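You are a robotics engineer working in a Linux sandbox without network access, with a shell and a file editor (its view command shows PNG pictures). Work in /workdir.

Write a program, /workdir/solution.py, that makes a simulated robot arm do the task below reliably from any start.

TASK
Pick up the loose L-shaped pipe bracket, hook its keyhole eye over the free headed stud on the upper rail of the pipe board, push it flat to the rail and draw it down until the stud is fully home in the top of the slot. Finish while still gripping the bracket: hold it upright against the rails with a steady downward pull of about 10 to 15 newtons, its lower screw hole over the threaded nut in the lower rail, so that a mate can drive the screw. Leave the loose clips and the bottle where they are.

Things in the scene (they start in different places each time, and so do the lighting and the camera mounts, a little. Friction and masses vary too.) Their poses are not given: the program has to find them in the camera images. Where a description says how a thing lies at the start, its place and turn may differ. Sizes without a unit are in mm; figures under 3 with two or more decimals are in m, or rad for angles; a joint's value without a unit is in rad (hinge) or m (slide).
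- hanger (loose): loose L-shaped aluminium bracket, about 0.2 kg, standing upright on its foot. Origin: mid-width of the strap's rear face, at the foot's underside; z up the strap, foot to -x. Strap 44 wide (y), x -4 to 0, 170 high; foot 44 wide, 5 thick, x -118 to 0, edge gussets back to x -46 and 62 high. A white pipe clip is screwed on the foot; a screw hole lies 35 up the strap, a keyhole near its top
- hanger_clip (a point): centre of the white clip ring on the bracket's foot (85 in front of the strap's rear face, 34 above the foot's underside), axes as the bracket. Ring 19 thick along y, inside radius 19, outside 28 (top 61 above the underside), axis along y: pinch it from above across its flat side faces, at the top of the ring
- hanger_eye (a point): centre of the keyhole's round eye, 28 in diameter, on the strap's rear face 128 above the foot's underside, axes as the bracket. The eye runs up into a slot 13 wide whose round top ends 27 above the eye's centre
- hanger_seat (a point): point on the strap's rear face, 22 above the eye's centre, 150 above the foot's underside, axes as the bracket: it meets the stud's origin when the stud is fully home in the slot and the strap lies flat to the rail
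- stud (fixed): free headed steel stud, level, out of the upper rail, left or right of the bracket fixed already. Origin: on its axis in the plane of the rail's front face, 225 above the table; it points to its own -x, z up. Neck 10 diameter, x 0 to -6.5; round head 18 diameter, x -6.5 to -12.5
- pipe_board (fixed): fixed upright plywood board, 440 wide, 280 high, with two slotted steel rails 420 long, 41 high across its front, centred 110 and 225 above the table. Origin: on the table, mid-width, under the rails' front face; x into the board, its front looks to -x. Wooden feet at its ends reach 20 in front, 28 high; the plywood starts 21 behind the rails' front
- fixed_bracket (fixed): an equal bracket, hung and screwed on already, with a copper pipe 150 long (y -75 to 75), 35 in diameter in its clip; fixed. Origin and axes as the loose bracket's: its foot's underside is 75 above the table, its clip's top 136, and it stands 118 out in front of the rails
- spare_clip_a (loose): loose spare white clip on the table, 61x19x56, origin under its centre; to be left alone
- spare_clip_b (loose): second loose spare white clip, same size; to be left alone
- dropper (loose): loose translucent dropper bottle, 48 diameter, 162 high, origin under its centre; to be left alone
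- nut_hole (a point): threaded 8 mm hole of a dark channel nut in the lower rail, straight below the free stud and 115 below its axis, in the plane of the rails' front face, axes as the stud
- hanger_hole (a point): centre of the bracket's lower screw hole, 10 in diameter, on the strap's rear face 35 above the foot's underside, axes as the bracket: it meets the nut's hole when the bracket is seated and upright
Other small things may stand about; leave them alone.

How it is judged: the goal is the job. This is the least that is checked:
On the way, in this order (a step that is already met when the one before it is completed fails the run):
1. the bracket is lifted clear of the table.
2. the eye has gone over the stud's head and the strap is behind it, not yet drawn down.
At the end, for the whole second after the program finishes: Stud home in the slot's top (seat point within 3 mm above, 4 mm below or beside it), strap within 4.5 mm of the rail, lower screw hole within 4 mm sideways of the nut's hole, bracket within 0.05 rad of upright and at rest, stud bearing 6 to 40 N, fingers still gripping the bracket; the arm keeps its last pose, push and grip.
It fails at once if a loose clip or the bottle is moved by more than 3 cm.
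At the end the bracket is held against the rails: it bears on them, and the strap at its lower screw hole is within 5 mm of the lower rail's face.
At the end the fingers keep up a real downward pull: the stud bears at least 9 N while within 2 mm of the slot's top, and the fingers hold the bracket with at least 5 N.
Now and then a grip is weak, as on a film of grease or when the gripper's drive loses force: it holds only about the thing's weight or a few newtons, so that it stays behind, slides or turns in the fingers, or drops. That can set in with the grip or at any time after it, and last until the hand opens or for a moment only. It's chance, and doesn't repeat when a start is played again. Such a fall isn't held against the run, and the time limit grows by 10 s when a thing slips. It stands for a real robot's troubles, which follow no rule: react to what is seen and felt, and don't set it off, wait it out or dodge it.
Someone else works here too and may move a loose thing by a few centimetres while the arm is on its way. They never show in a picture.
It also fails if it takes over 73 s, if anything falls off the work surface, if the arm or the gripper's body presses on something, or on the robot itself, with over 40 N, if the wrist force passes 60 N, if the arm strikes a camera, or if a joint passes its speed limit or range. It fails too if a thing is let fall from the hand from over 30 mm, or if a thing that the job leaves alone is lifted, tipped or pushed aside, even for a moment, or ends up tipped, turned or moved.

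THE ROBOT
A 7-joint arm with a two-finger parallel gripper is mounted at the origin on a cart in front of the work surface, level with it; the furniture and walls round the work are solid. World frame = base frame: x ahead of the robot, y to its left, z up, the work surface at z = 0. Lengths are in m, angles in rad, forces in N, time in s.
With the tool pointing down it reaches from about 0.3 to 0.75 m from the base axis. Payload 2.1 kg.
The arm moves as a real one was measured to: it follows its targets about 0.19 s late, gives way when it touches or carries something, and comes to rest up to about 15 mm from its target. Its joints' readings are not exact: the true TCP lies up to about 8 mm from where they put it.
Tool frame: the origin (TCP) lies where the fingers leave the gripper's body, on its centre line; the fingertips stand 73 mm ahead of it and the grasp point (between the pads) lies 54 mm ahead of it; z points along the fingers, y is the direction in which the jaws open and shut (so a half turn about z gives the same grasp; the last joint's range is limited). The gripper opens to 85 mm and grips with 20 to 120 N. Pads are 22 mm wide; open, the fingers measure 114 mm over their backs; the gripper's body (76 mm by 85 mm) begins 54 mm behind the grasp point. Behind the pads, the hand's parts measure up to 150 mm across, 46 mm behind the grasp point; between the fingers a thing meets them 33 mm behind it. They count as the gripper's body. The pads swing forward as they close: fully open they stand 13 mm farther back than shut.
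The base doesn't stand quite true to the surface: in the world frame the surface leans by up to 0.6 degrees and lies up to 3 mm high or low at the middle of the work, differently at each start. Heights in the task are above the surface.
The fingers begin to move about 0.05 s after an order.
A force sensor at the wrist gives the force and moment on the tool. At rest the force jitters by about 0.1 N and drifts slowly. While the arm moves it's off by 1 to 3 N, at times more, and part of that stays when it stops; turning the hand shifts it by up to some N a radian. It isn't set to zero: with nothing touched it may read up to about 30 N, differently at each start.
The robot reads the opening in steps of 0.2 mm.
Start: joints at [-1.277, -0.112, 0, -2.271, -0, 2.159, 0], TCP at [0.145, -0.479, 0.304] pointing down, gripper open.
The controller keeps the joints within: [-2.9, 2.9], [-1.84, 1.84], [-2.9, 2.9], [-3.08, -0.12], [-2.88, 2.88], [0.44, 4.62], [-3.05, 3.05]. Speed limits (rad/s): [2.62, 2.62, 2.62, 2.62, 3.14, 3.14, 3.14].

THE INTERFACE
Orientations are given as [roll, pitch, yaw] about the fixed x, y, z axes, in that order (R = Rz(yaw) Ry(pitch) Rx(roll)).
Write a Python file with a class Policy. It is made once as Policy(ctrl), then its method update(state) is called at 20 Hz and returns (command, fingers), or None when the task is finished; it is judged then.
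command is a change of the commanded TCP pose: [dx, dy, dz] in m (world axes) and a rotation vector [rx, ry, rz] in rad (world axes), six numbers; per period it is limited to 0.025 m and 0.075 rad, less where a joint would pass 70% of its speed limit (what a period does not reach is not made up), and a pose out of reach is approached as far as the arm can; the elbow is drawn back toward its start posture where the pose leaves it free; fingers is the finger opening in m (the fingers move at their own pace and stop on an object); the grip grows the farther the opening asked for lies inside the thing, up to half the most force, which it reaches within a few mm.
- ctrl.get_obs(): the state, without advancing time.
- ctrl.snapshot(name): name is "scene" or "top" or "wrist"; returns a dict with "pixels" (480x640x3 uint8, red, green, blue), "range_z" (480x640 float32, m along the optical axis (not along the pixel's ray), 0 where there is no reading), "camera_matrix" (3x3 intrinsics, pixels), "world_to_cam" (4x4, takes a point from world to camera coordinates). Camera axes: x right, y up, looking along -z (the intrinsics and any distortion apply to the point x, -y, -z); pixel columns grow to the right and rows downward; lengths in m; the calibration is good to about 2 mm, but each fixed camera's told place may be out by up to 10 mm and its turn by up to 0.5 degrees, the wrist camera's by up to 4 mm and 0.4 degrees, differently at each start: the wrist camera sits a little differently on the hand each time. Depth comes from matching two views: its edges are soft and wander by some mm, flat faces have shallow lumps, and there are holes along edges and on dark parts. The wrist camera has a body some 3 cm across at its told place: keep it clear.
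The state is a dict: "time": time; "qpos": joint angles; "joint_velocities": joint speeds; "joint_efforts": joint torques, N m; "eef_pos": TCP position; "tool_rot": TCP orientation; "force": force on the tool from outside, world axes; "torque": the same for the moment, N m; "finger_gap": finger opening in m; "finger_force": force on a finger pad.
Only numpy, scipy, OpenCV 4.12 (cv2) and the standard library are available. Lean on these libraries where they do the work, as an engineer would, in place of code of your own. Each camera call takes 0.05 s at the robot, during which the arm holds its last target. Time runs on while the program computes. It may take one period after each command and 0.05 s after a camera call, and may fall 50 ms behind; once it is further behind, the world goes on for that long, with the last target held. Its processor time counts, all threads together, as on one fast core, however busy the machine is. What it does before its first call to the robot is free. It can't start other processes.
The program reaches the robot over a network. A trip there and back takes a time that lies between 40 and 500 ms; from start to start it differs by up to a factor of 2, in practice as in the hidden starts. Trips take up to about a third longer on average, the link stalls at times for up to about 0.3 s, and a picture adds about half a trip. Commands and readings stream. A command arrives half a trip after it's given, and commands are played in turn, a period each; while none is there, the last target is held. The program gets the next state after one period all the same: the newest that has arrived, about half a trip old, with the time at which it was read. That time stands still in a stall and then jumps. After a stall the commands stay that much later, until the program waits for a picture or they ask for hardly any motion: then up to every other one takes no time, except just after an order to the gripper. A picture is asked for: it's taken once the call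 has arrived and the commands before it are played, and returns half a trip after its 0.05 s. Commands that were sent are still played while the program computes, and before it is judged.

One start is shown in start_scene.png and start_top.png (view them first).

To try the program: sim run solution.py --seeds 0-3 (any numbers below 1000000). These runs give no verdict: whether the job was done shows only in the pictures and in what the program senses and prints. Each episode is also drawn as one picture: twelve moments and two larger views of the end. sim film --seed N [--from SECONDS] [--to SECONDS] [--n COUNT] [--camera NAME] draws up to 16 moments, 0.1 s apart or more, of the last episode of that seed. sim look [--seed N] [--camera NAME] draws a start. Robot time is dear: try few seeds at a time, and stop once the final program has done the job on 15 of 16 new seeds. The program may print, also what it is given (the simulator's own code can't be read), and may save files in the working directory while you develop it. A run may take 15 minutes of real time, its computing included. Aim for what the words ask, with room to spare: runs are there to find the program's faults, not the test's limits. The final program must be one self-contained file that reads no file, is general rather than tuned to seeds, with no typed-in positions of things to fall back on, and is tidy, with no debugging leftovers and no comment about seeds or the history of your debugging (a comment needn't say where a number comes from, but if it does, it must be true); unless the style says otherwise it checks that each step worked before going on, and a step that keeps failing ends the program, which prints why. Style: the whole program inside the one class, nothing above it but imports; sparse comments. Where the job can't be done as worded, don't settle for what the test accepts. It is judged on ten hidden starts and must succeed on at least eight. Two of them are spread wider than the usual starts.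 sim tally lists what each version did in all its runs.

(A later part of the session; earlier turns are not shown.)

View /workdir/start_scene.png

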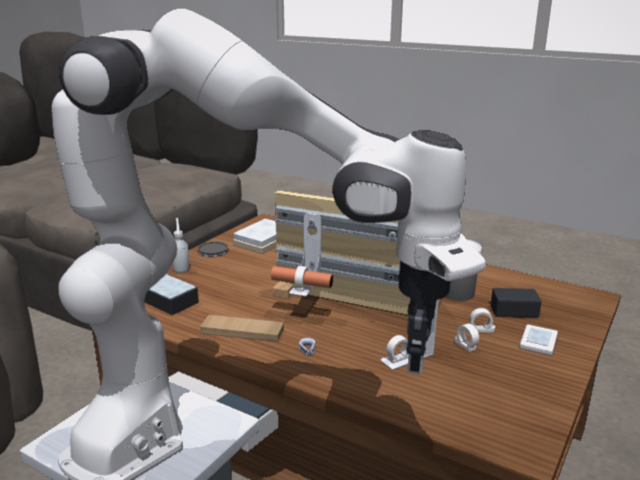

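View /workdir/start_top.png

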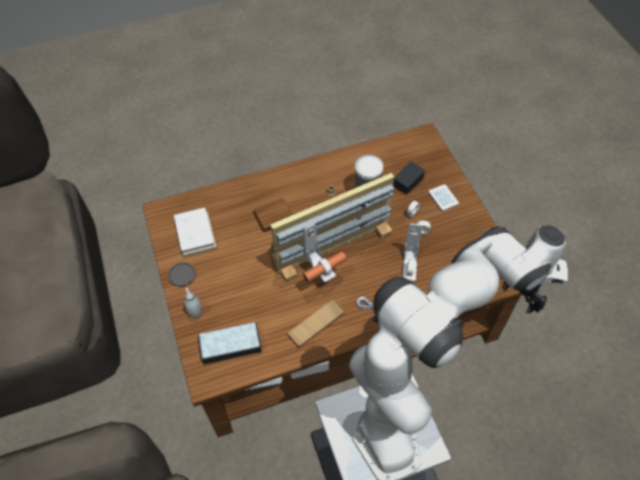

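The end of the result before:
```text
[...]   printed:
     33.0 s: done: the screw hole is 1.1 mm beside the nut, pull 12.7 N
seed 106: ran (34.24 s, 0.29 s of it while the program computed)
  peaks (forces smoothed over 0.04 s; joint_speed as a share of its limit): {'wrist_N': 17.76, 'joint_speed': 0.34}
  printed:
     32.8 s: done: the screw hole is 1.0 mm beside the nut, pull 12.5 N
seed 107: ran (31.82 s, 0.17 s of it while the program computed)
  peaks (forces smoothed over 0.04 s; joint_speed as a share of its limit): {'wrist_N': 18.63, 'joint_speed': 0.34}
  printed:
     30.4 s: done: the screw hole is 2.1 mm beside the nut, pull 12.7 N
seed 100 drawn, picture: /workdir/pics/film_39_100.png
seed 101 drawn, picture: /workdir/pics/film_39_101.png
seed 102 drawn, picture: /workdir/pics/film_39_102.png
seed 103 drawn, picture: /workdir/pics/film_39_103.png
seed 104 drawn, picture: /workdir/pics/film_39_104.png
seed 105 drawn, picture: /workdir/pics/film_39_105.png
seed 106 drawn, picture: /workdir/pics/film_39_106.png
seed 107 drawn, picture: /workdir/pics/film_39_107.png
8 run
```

```bash
cd /workdir; sim run solution.py --seeds 108-115; sim film --seed 101 --from 29 --to 36 --n 4 --camera scene
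```

View /workdir/pics/film_39_101.png

```text
seed 108: ran (31.48 s, 0.32 s of it while the program computed)
  peaks (forces smoothed over 0.04 s; joint_speed as a share of its limit): {'wrist_N': 17.49, 'joint_speed': 0.29}; upsets: ['hanger was moved 27 mm at 4.5 s']
  printed:
     30.0 s: done: the screw hole is 1.4 mm beside the nut, pull 12.6 N
seed 109: ran (44.26 s, 0.17 s of it while the program computed)
  peaks (forces smoothed over 0.04 s; joint_speed as a share of its limit): {'wrist_N': 18.02, 'joint_speed': 0.32}
  printed:
     17.3 s: taking it anew: the bracket has moved in the fingers
     42.8 s: done: the screw hole is 0.4 mm beside the nut, pull 12.2 N
seed 110: ran (36.13 s, 0.06 s of it while the program computed)
  peaks (forces smoothed over 0.04 s; joint_speed as a share of its limit): {'wrist_N': 19.11, 'joint_speed': 0.36}
  printed:
     34.7 s: done: the screw hole is 0.1 mm beside the nut, pull 12.1 N
seed 111: ran (45.42 s, 0.59 s of it while the program computed)
  peaks (forces smoothed over 0.04 s; joint_speed as a share of its limit): {'wrist_N': 18.84, 'joint_speed': 0.36}
  printed:
     23.4 s: taking it anew: the bracket has moved in the fingers
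     44.0 s: done: the screw hole is 0.2 mm beside the nut, pull 12.6 N
seed 112: ran (36.68 s, 0.31 s of it while the program computed)
  peaks (forces smoothed over 0.04 s; joint_speed as a share of its limit): {'wrist_N': 21.59, 'joint_speed': 0.32}
  printed:
     35.2 s: done: the screw hole is 0.1 mm beside the nut, pull 12.7 N
seed 113: ran (33.81 s, 0.31 s of it while the program computed)
  peaks (forces smoothed over 0.04 s; joint_speed as a share of its limit): {'wrist_N': 18.03, 'joint_speed': 0.35}
  printed:
     32.3 s: done: the screw hole is 1.2 mm beside the nut, pull 12.5 N
seed 114: ran (34.27 s, 0.34 s of it while the program computed)
  peaks (forces smoothed over 0.04 s; joint_speed as a share of its limit): {'wrist_N': 18.92, 'joint_speed': 0.34}
  printed:
     32.9 s: done: the screw hole is 1.4 mm beside the nut, pull 12.0 N
seed 115: ran (35.47 s, 0.2 s of it while the program computed)
  peaks (forces smoothed over 0.04 s; joint_speed as a share of its limit): {'wrist_N': 18.91, 'joint_speed': 0.33}
  printed:
     34.0 s: done: the screw hole is 1.8 mm beside the nut, pull 12.0 N
seed 108 drawn, picture: /workdir/pics/film_47_108.png
seed 109 drawn, picture: /workdir/pics/film_47_109.png
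seed 110 drawn, picture: /workdir/pics/film_47_110.png
seed 111 drawn, picture: /workdir/pics/film_47_111.png
seed 112 drawn, picture: /workdir/pics/film_47_112.png
seed 113 drawn, picture: /workdir/pics/film_47_113.png
seed 114 drawn, picture: /workdir/pics/film_47_114.png
seed 115 drawn, picture: /workdir/pics/film_47_115.png
8 run
picture: /workdir/pics/part_2_101.png
```

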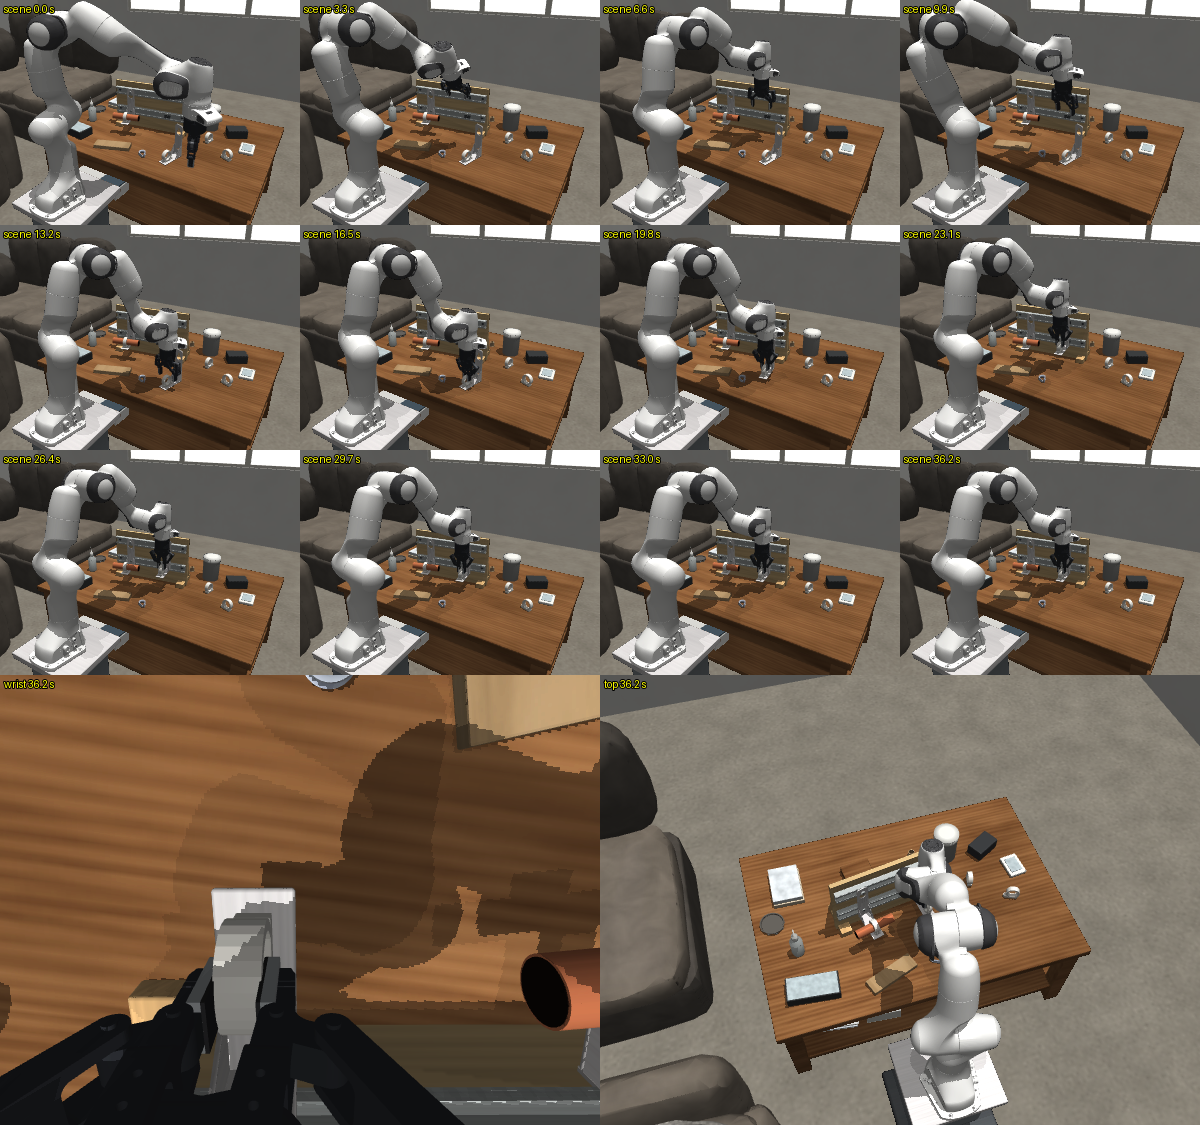

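```bash
cd /workdir; python3 - <<'E'
import cv2,glob,numpy as np
T=[]
for s in range(100,116):
    im=cv2.imread(glob.glob(f'pics/film_*_{s}.png')[0]);a=im[0:225,0:300];b=im[450:675,900:1200]
    t=cv2.resize(np.vstack([a[70:190,60:290],b[70:190,60:290]]),None,fx=2,fy=2,interpolation=cv2.INTER_CUBIC);cv2.putText(t,str(s),(5,20),0,.7,(0,255,0),2);T.append(t)
cv2.imwrite('m1.png',np.vstack([np.hstack(T[i:i+4]) for i in range(0,16,4)]))
E
sim film --seed 111 --from 20 --to 35 --n 16; sim tally | tail -8; grep -n "dbg\|seed\|open(" solution.py
```

View /workdir/m1.png

View /workdir/pics/film_47_111.png

```text
picture: /workdir/pics/part_3_111.png
version 12, dev.py: 1 runs, on seeds 22; peak wrist force 19 N, highest fall 0 mm, largest shift of a thing to be left alone 0 mm
version 13, dev.py: 1 runs, on seeds 20; peak wrist force 18 N, highest fall 0 mm, largest shift of a thing to be left alone 40 mm
version 14, dev.py: 1 runs, on seeds 23; peak wrist force 20 N, highest fall 0 mm, largest shift of a thing to be left alone 0 mm
version 15, dev.py: 1 runs, on seeds 24; peak wrist force 19 N, highest fall 0 mm, largest shift of a thing to be left alone 0 mm
version 16, dev.py: 1 runs, on seeds 25; peak wrist force 19 N, highest fall 0 mm, largest shift of a thing to be left alone 0 mm
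version 17, dev.py: 1 runs, on seeds 26; peak wrist force 20 N, highest fall 0 mm, largest shift of a thing to be left alone 0 mm
version 18, dev.py: 1 runs, on seeds 27; peak wrist force 17 N, highest fall 12 mm, largest shift of a thing to be left alone 0 mm
version 19, solution.py as it stands: 16 runs, on seeds 100-115; peak wrist force 22 N, highest fall 0 mm, largest shift of a thing to be left alone 0 mm
```

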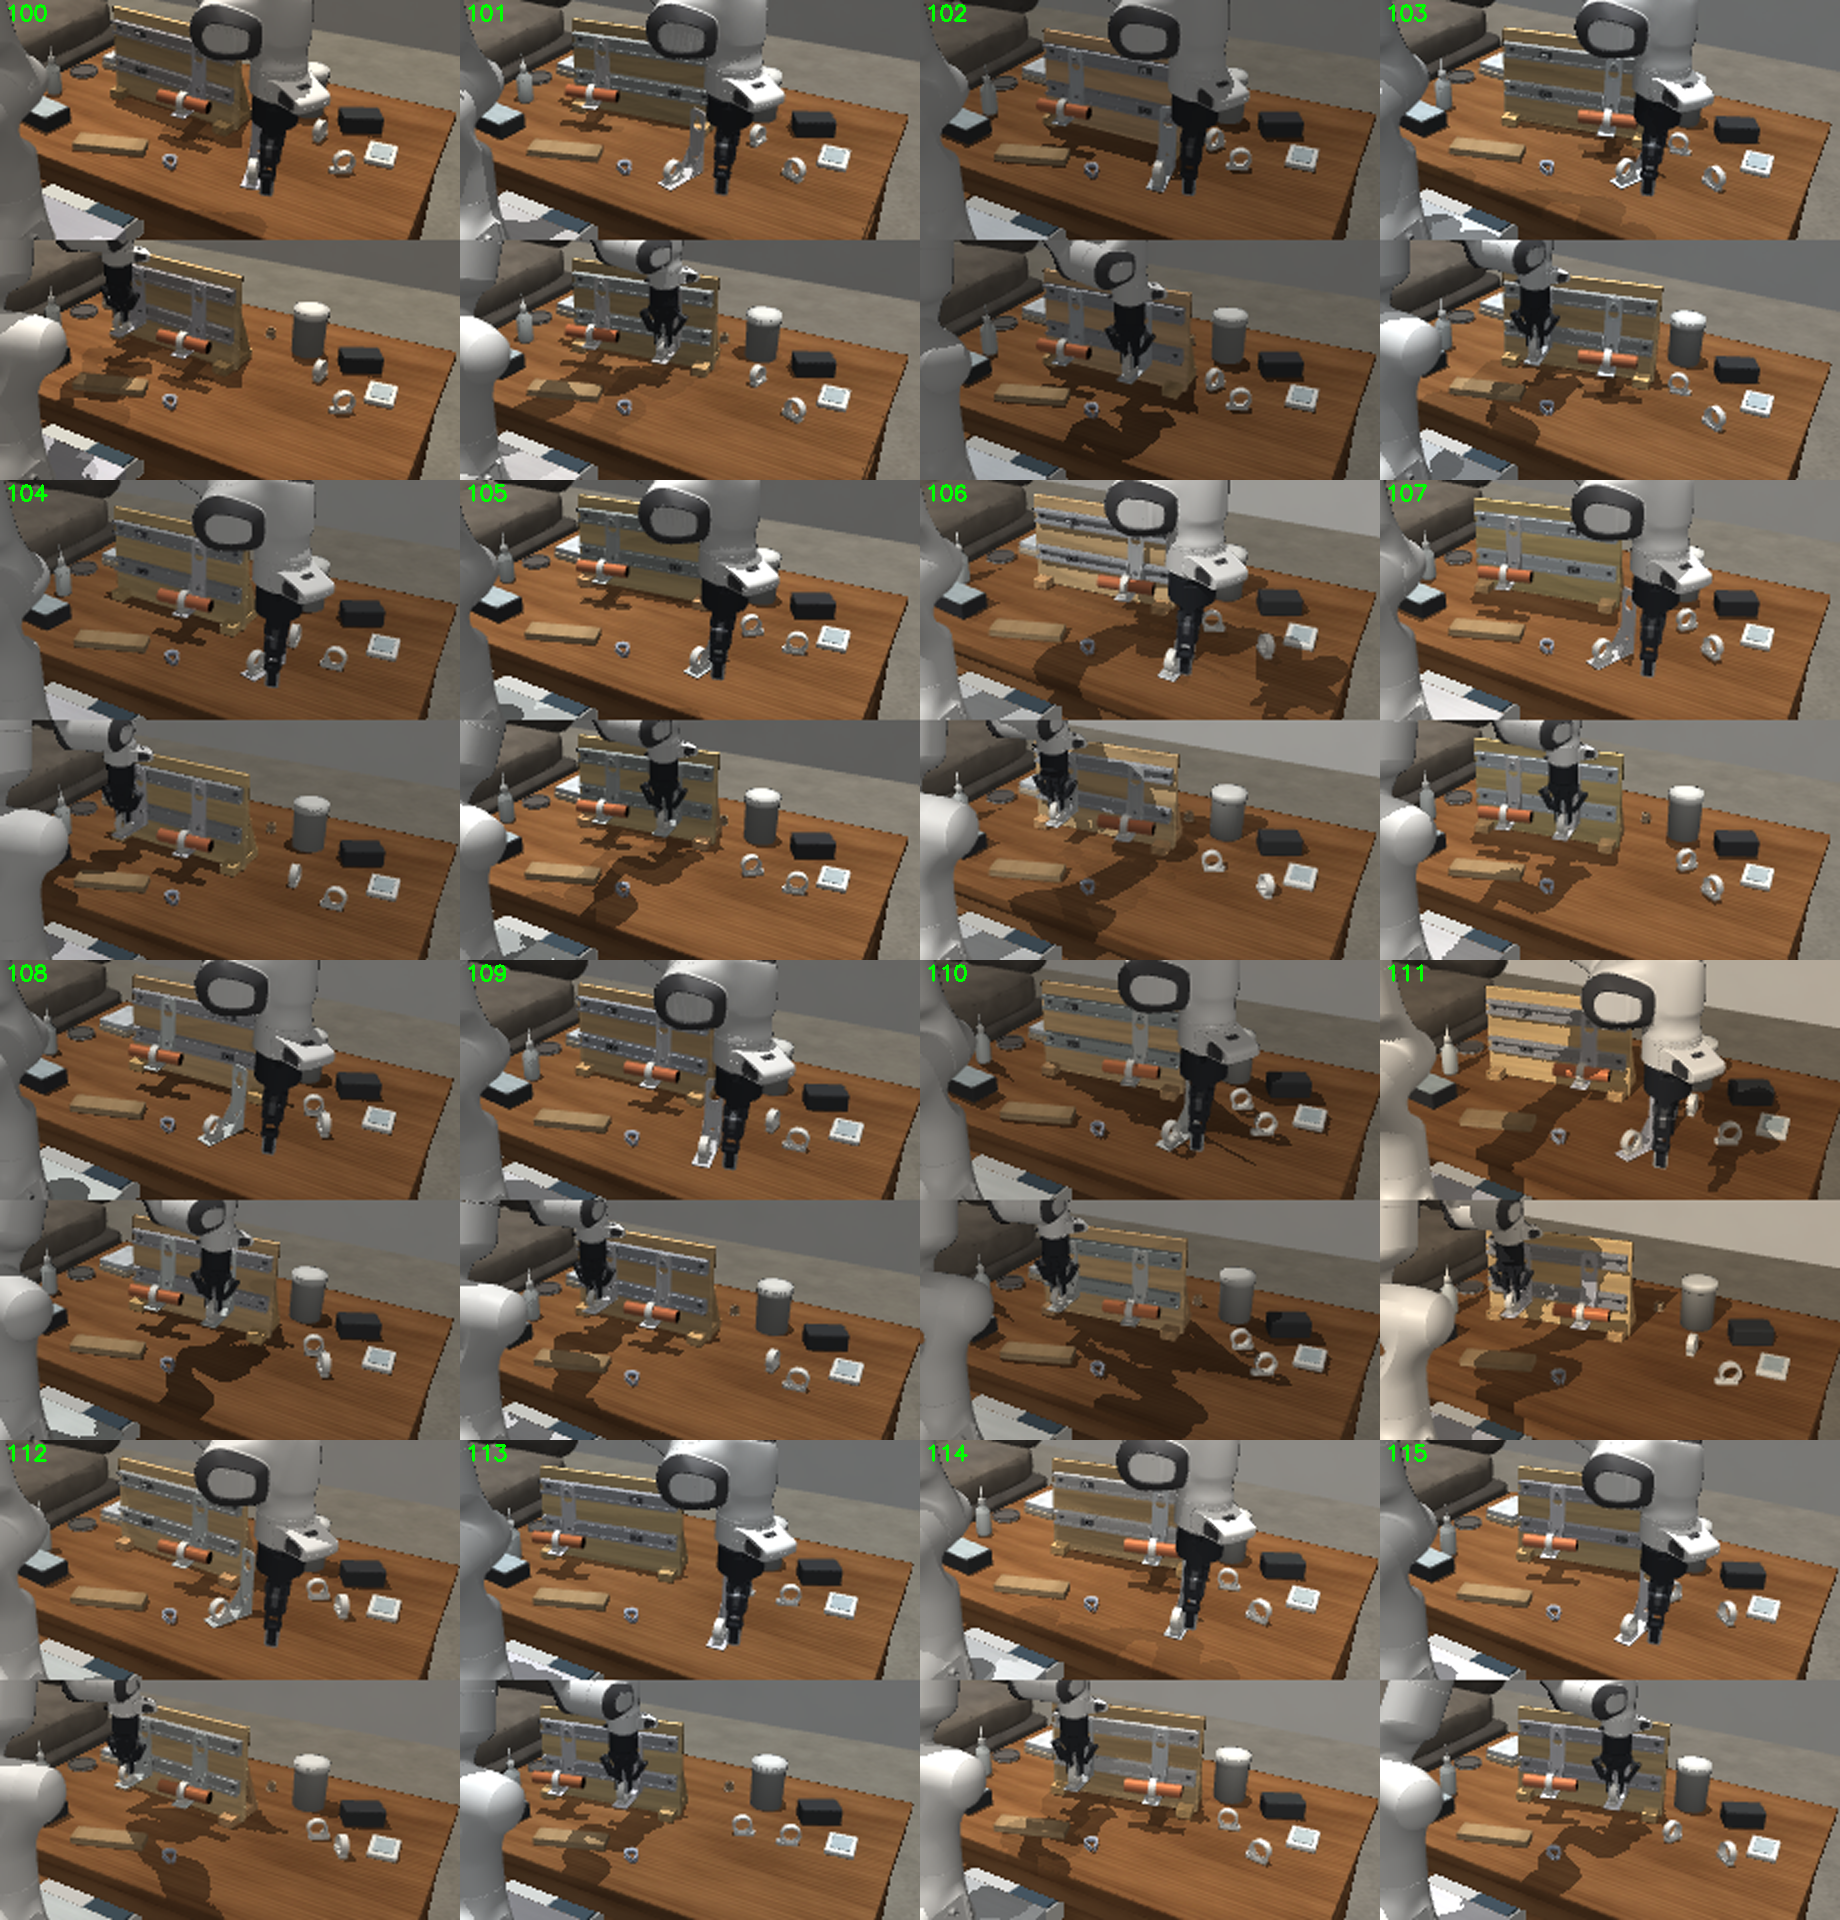

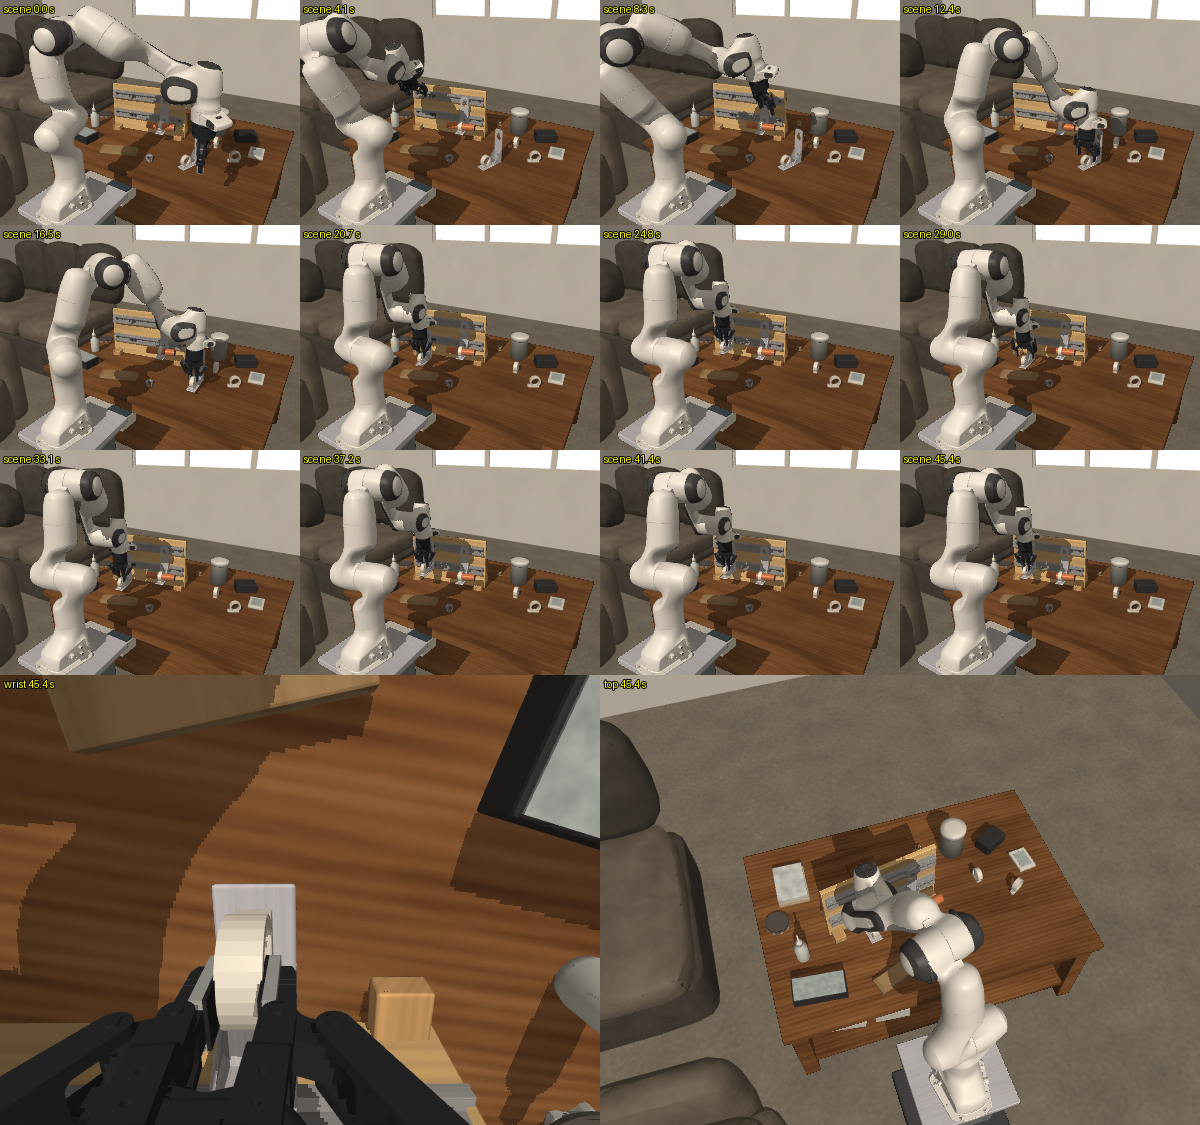

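```bash
cd /workdir; sim tally | cut -c1-170; sim film --seed 111 --from 21 --to 24.5 --n 8 --camera wrist; sim film --seed 109 --from 15 --to 18.5 --n 8 --camera wrist;  sim look --seed 111 --camera scene; sim look --seed 111 --camera wrist; python3 - <<'E'
import cv2,glob,os,numpy as np
F=sorted(glob.glob('pics/part_*'),key=os.path.getmtime)[-2:];print(F)
cv2.imwrite('m1.png',np.vstack([cv2.imread(f) for f in F]))
im=cv2.imread('pics/film_47_111.png')[880:1040,205:300];h=cv2.cvtColor(im,cv2.COLOR_BGR2HSV);print(h[::12,35].tolist())
L=sorted(glob.glob('pics/look_*'),key=os.path.getmtime)[-2:]
im=cv2.imread(L[0]);h=cv2.cvtColor(im,cv2.COLOR_BGR2HSV)
cv2.imwrite('m2.png',np.hstack([im,cv2.applyColorMap(np.clip(h[...,1].astype(int)*2,0,255).astype('u1'),cv2.COLORMAP_TURBO)]));print('robot white',h[280:320:10,90].tolist(),h[60:120:15,250].tolist())
E
```

View /workdir/m1.png

View /workdir/m2.png

```text
versions 1-7: 18 runs
version 8, dev.py: 2 runs, on seeds 21; peak wrist force 1 N, highest fall 0 mm, largest shift of a thing to be left alone 0 mm
version 9, dev.py: 2 runs, on seeds 22; peak wrist force 2 N, highest fall 0 mm, largest shift of a thing to be left alone 0 mm
version 10, dev.py: 1 runs, on seeds 20; peak wrist force 22 N, highest fall 0 mm, largest shift of a thing to be left alone 0 mm
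version 11, dev.py: 1 runs, on seeds 21; peak wrist force 20 N, highest fall 71 mm, largest shift of a thing to be left alone 0 mm
version 12, dev.py: 1 runs, on seeds 22; peak wrist force 19 N, highest fall 0 mm, largest shift of a thing to be left alone 0 mm
version 13, dev.py: 1 runs, on seeds 20; peak wrist force 18 N, highest fall 0 mm, largest shift of a thing to be left alone 40 mm
version 14, dev.py: 1 runs, on seeds 23; peak wrist force 20 N, highest fall 0 mm, largest shift of a thing to be left alone 0 mm
version 15, dev.py: 1 runs, on seeds 24; peak wrist force 19 N, highest fall 0 mm, largest shift of a thing to be left alone 0 mm
version 16, dev.py: 1 runs, on seeds 25; peak wrist force 19 N, highest fall 0 mm, largest shift of a thing to be left alone 0 mm
version 17, dev.py: 1 runs, on seeds 26; peak wrist force 20 N, highest fall 0 mm, largest shift of a thing to be left alone 0 mm
version 18, dev.py: 1 runs, on seeds 27; peak wrist force 17 N, highest fall 12 mm, largest shift of a thing to be left alone 0 mm
version 19, solution.py as it stands: 16 runs, on seeds 100-115; peak wrist force 22 N, highest fall 0 mm, largest shift of a thing to be left alone 0 mm
picture: /workdir/pics/part_4_111.png
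picture: /workdir/pics/part_5_109.png
picture: /workdir/pics/look_14.png
picture: /workdir/pics/look_15.png
['pics/part_4_111.png', 'pics/part_5_109.png']
[[14, 162, 126], [8, 15, 182], [9, 14, 181], [18, 40, 184], [18, 40, 204], [17, 41, 223], [18, 41, 238], [18, 41, 250], [17, 39, 240], [17, 41, 226], [18, 40, 221], [18, 40, 200], [18, 42, 158], [9, 15, 117]]
robot white [[15, 15, 231], [16, 14, 242], [16, 19, 228], [15, 24, 209]] [[14, 23, 219], [18, 21, 222], [15, 25, 207], [16, 24, 159]]
```

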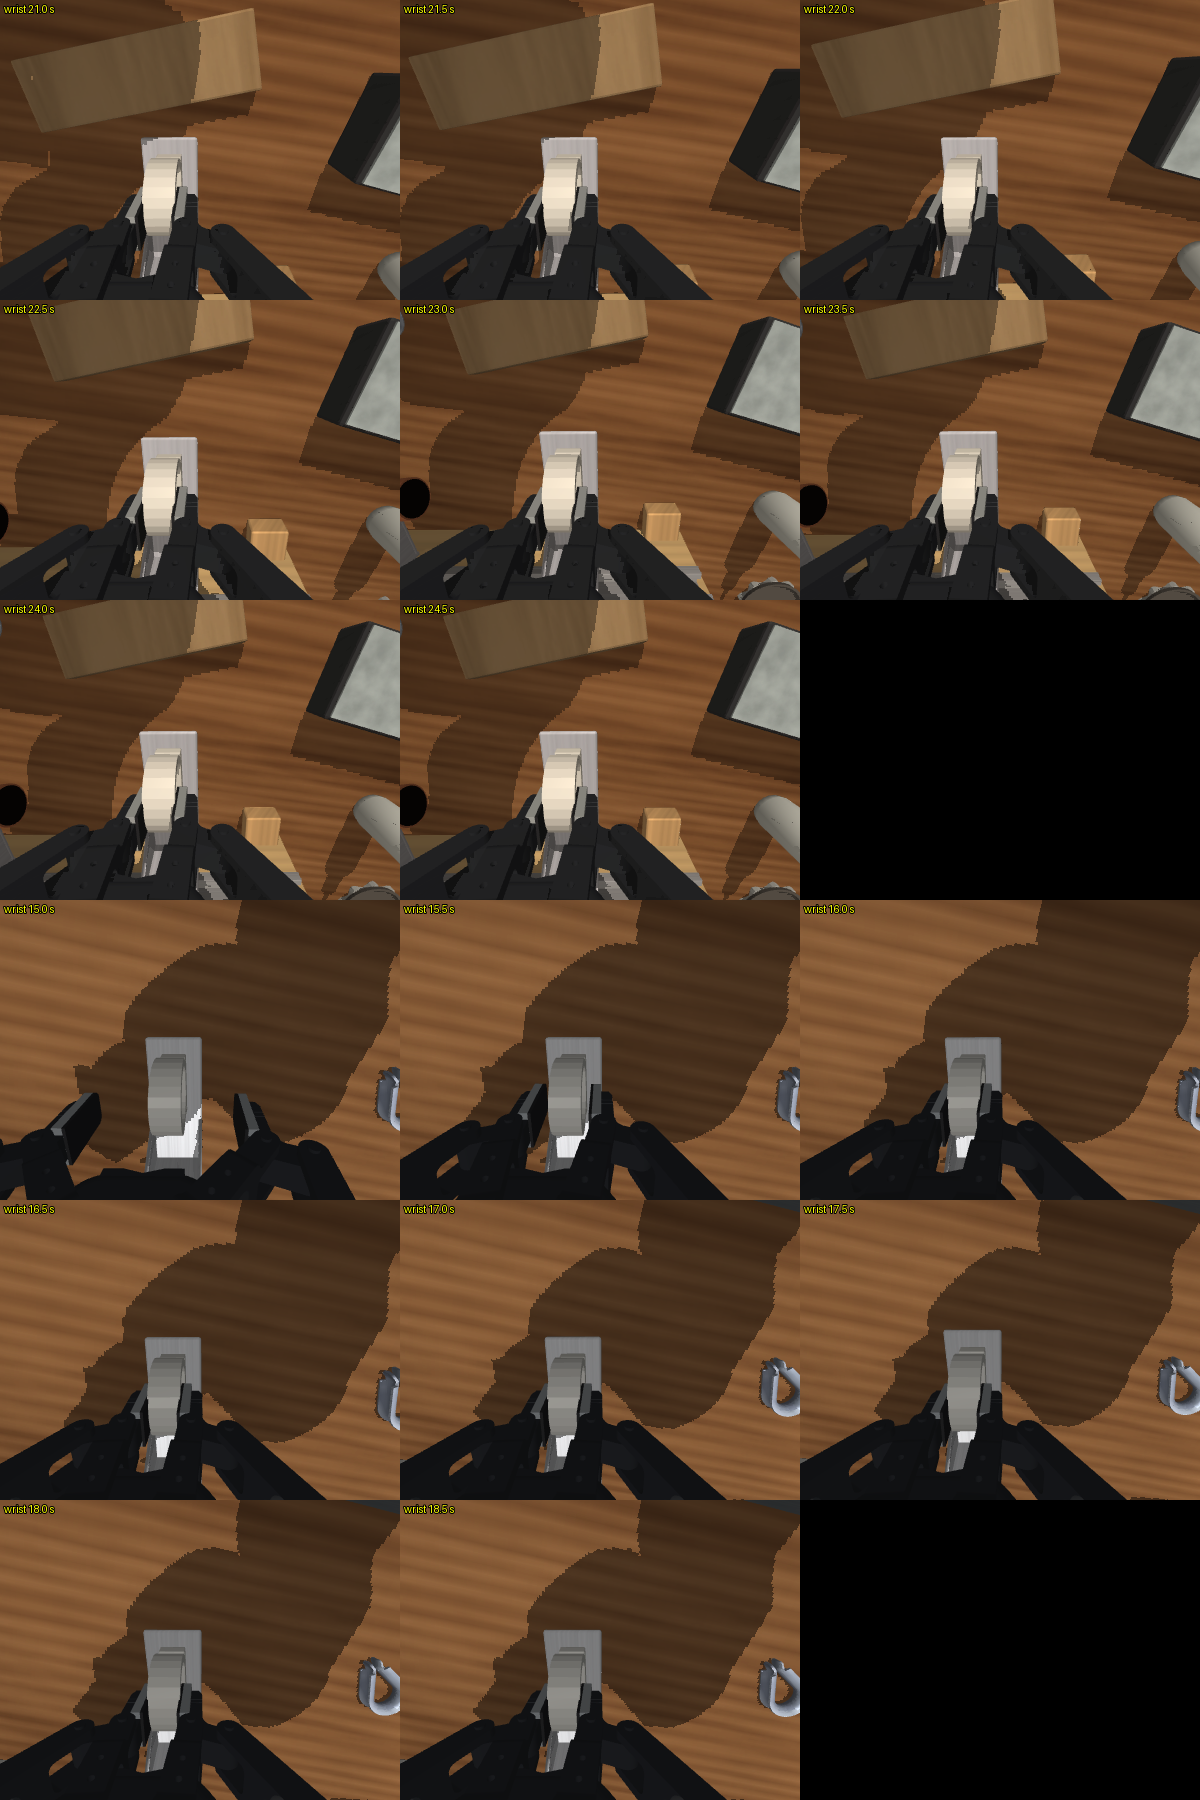

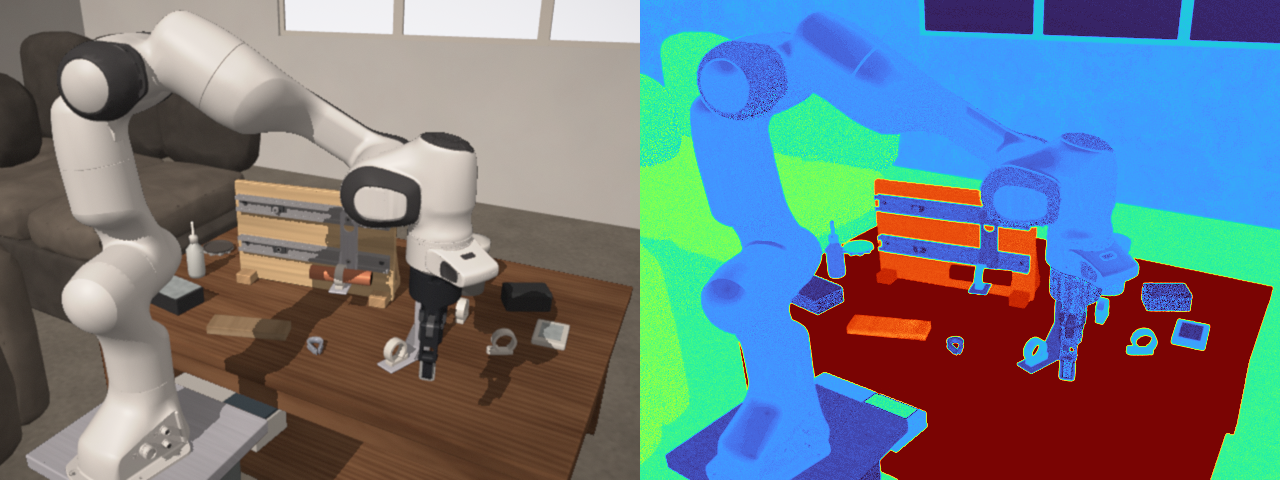

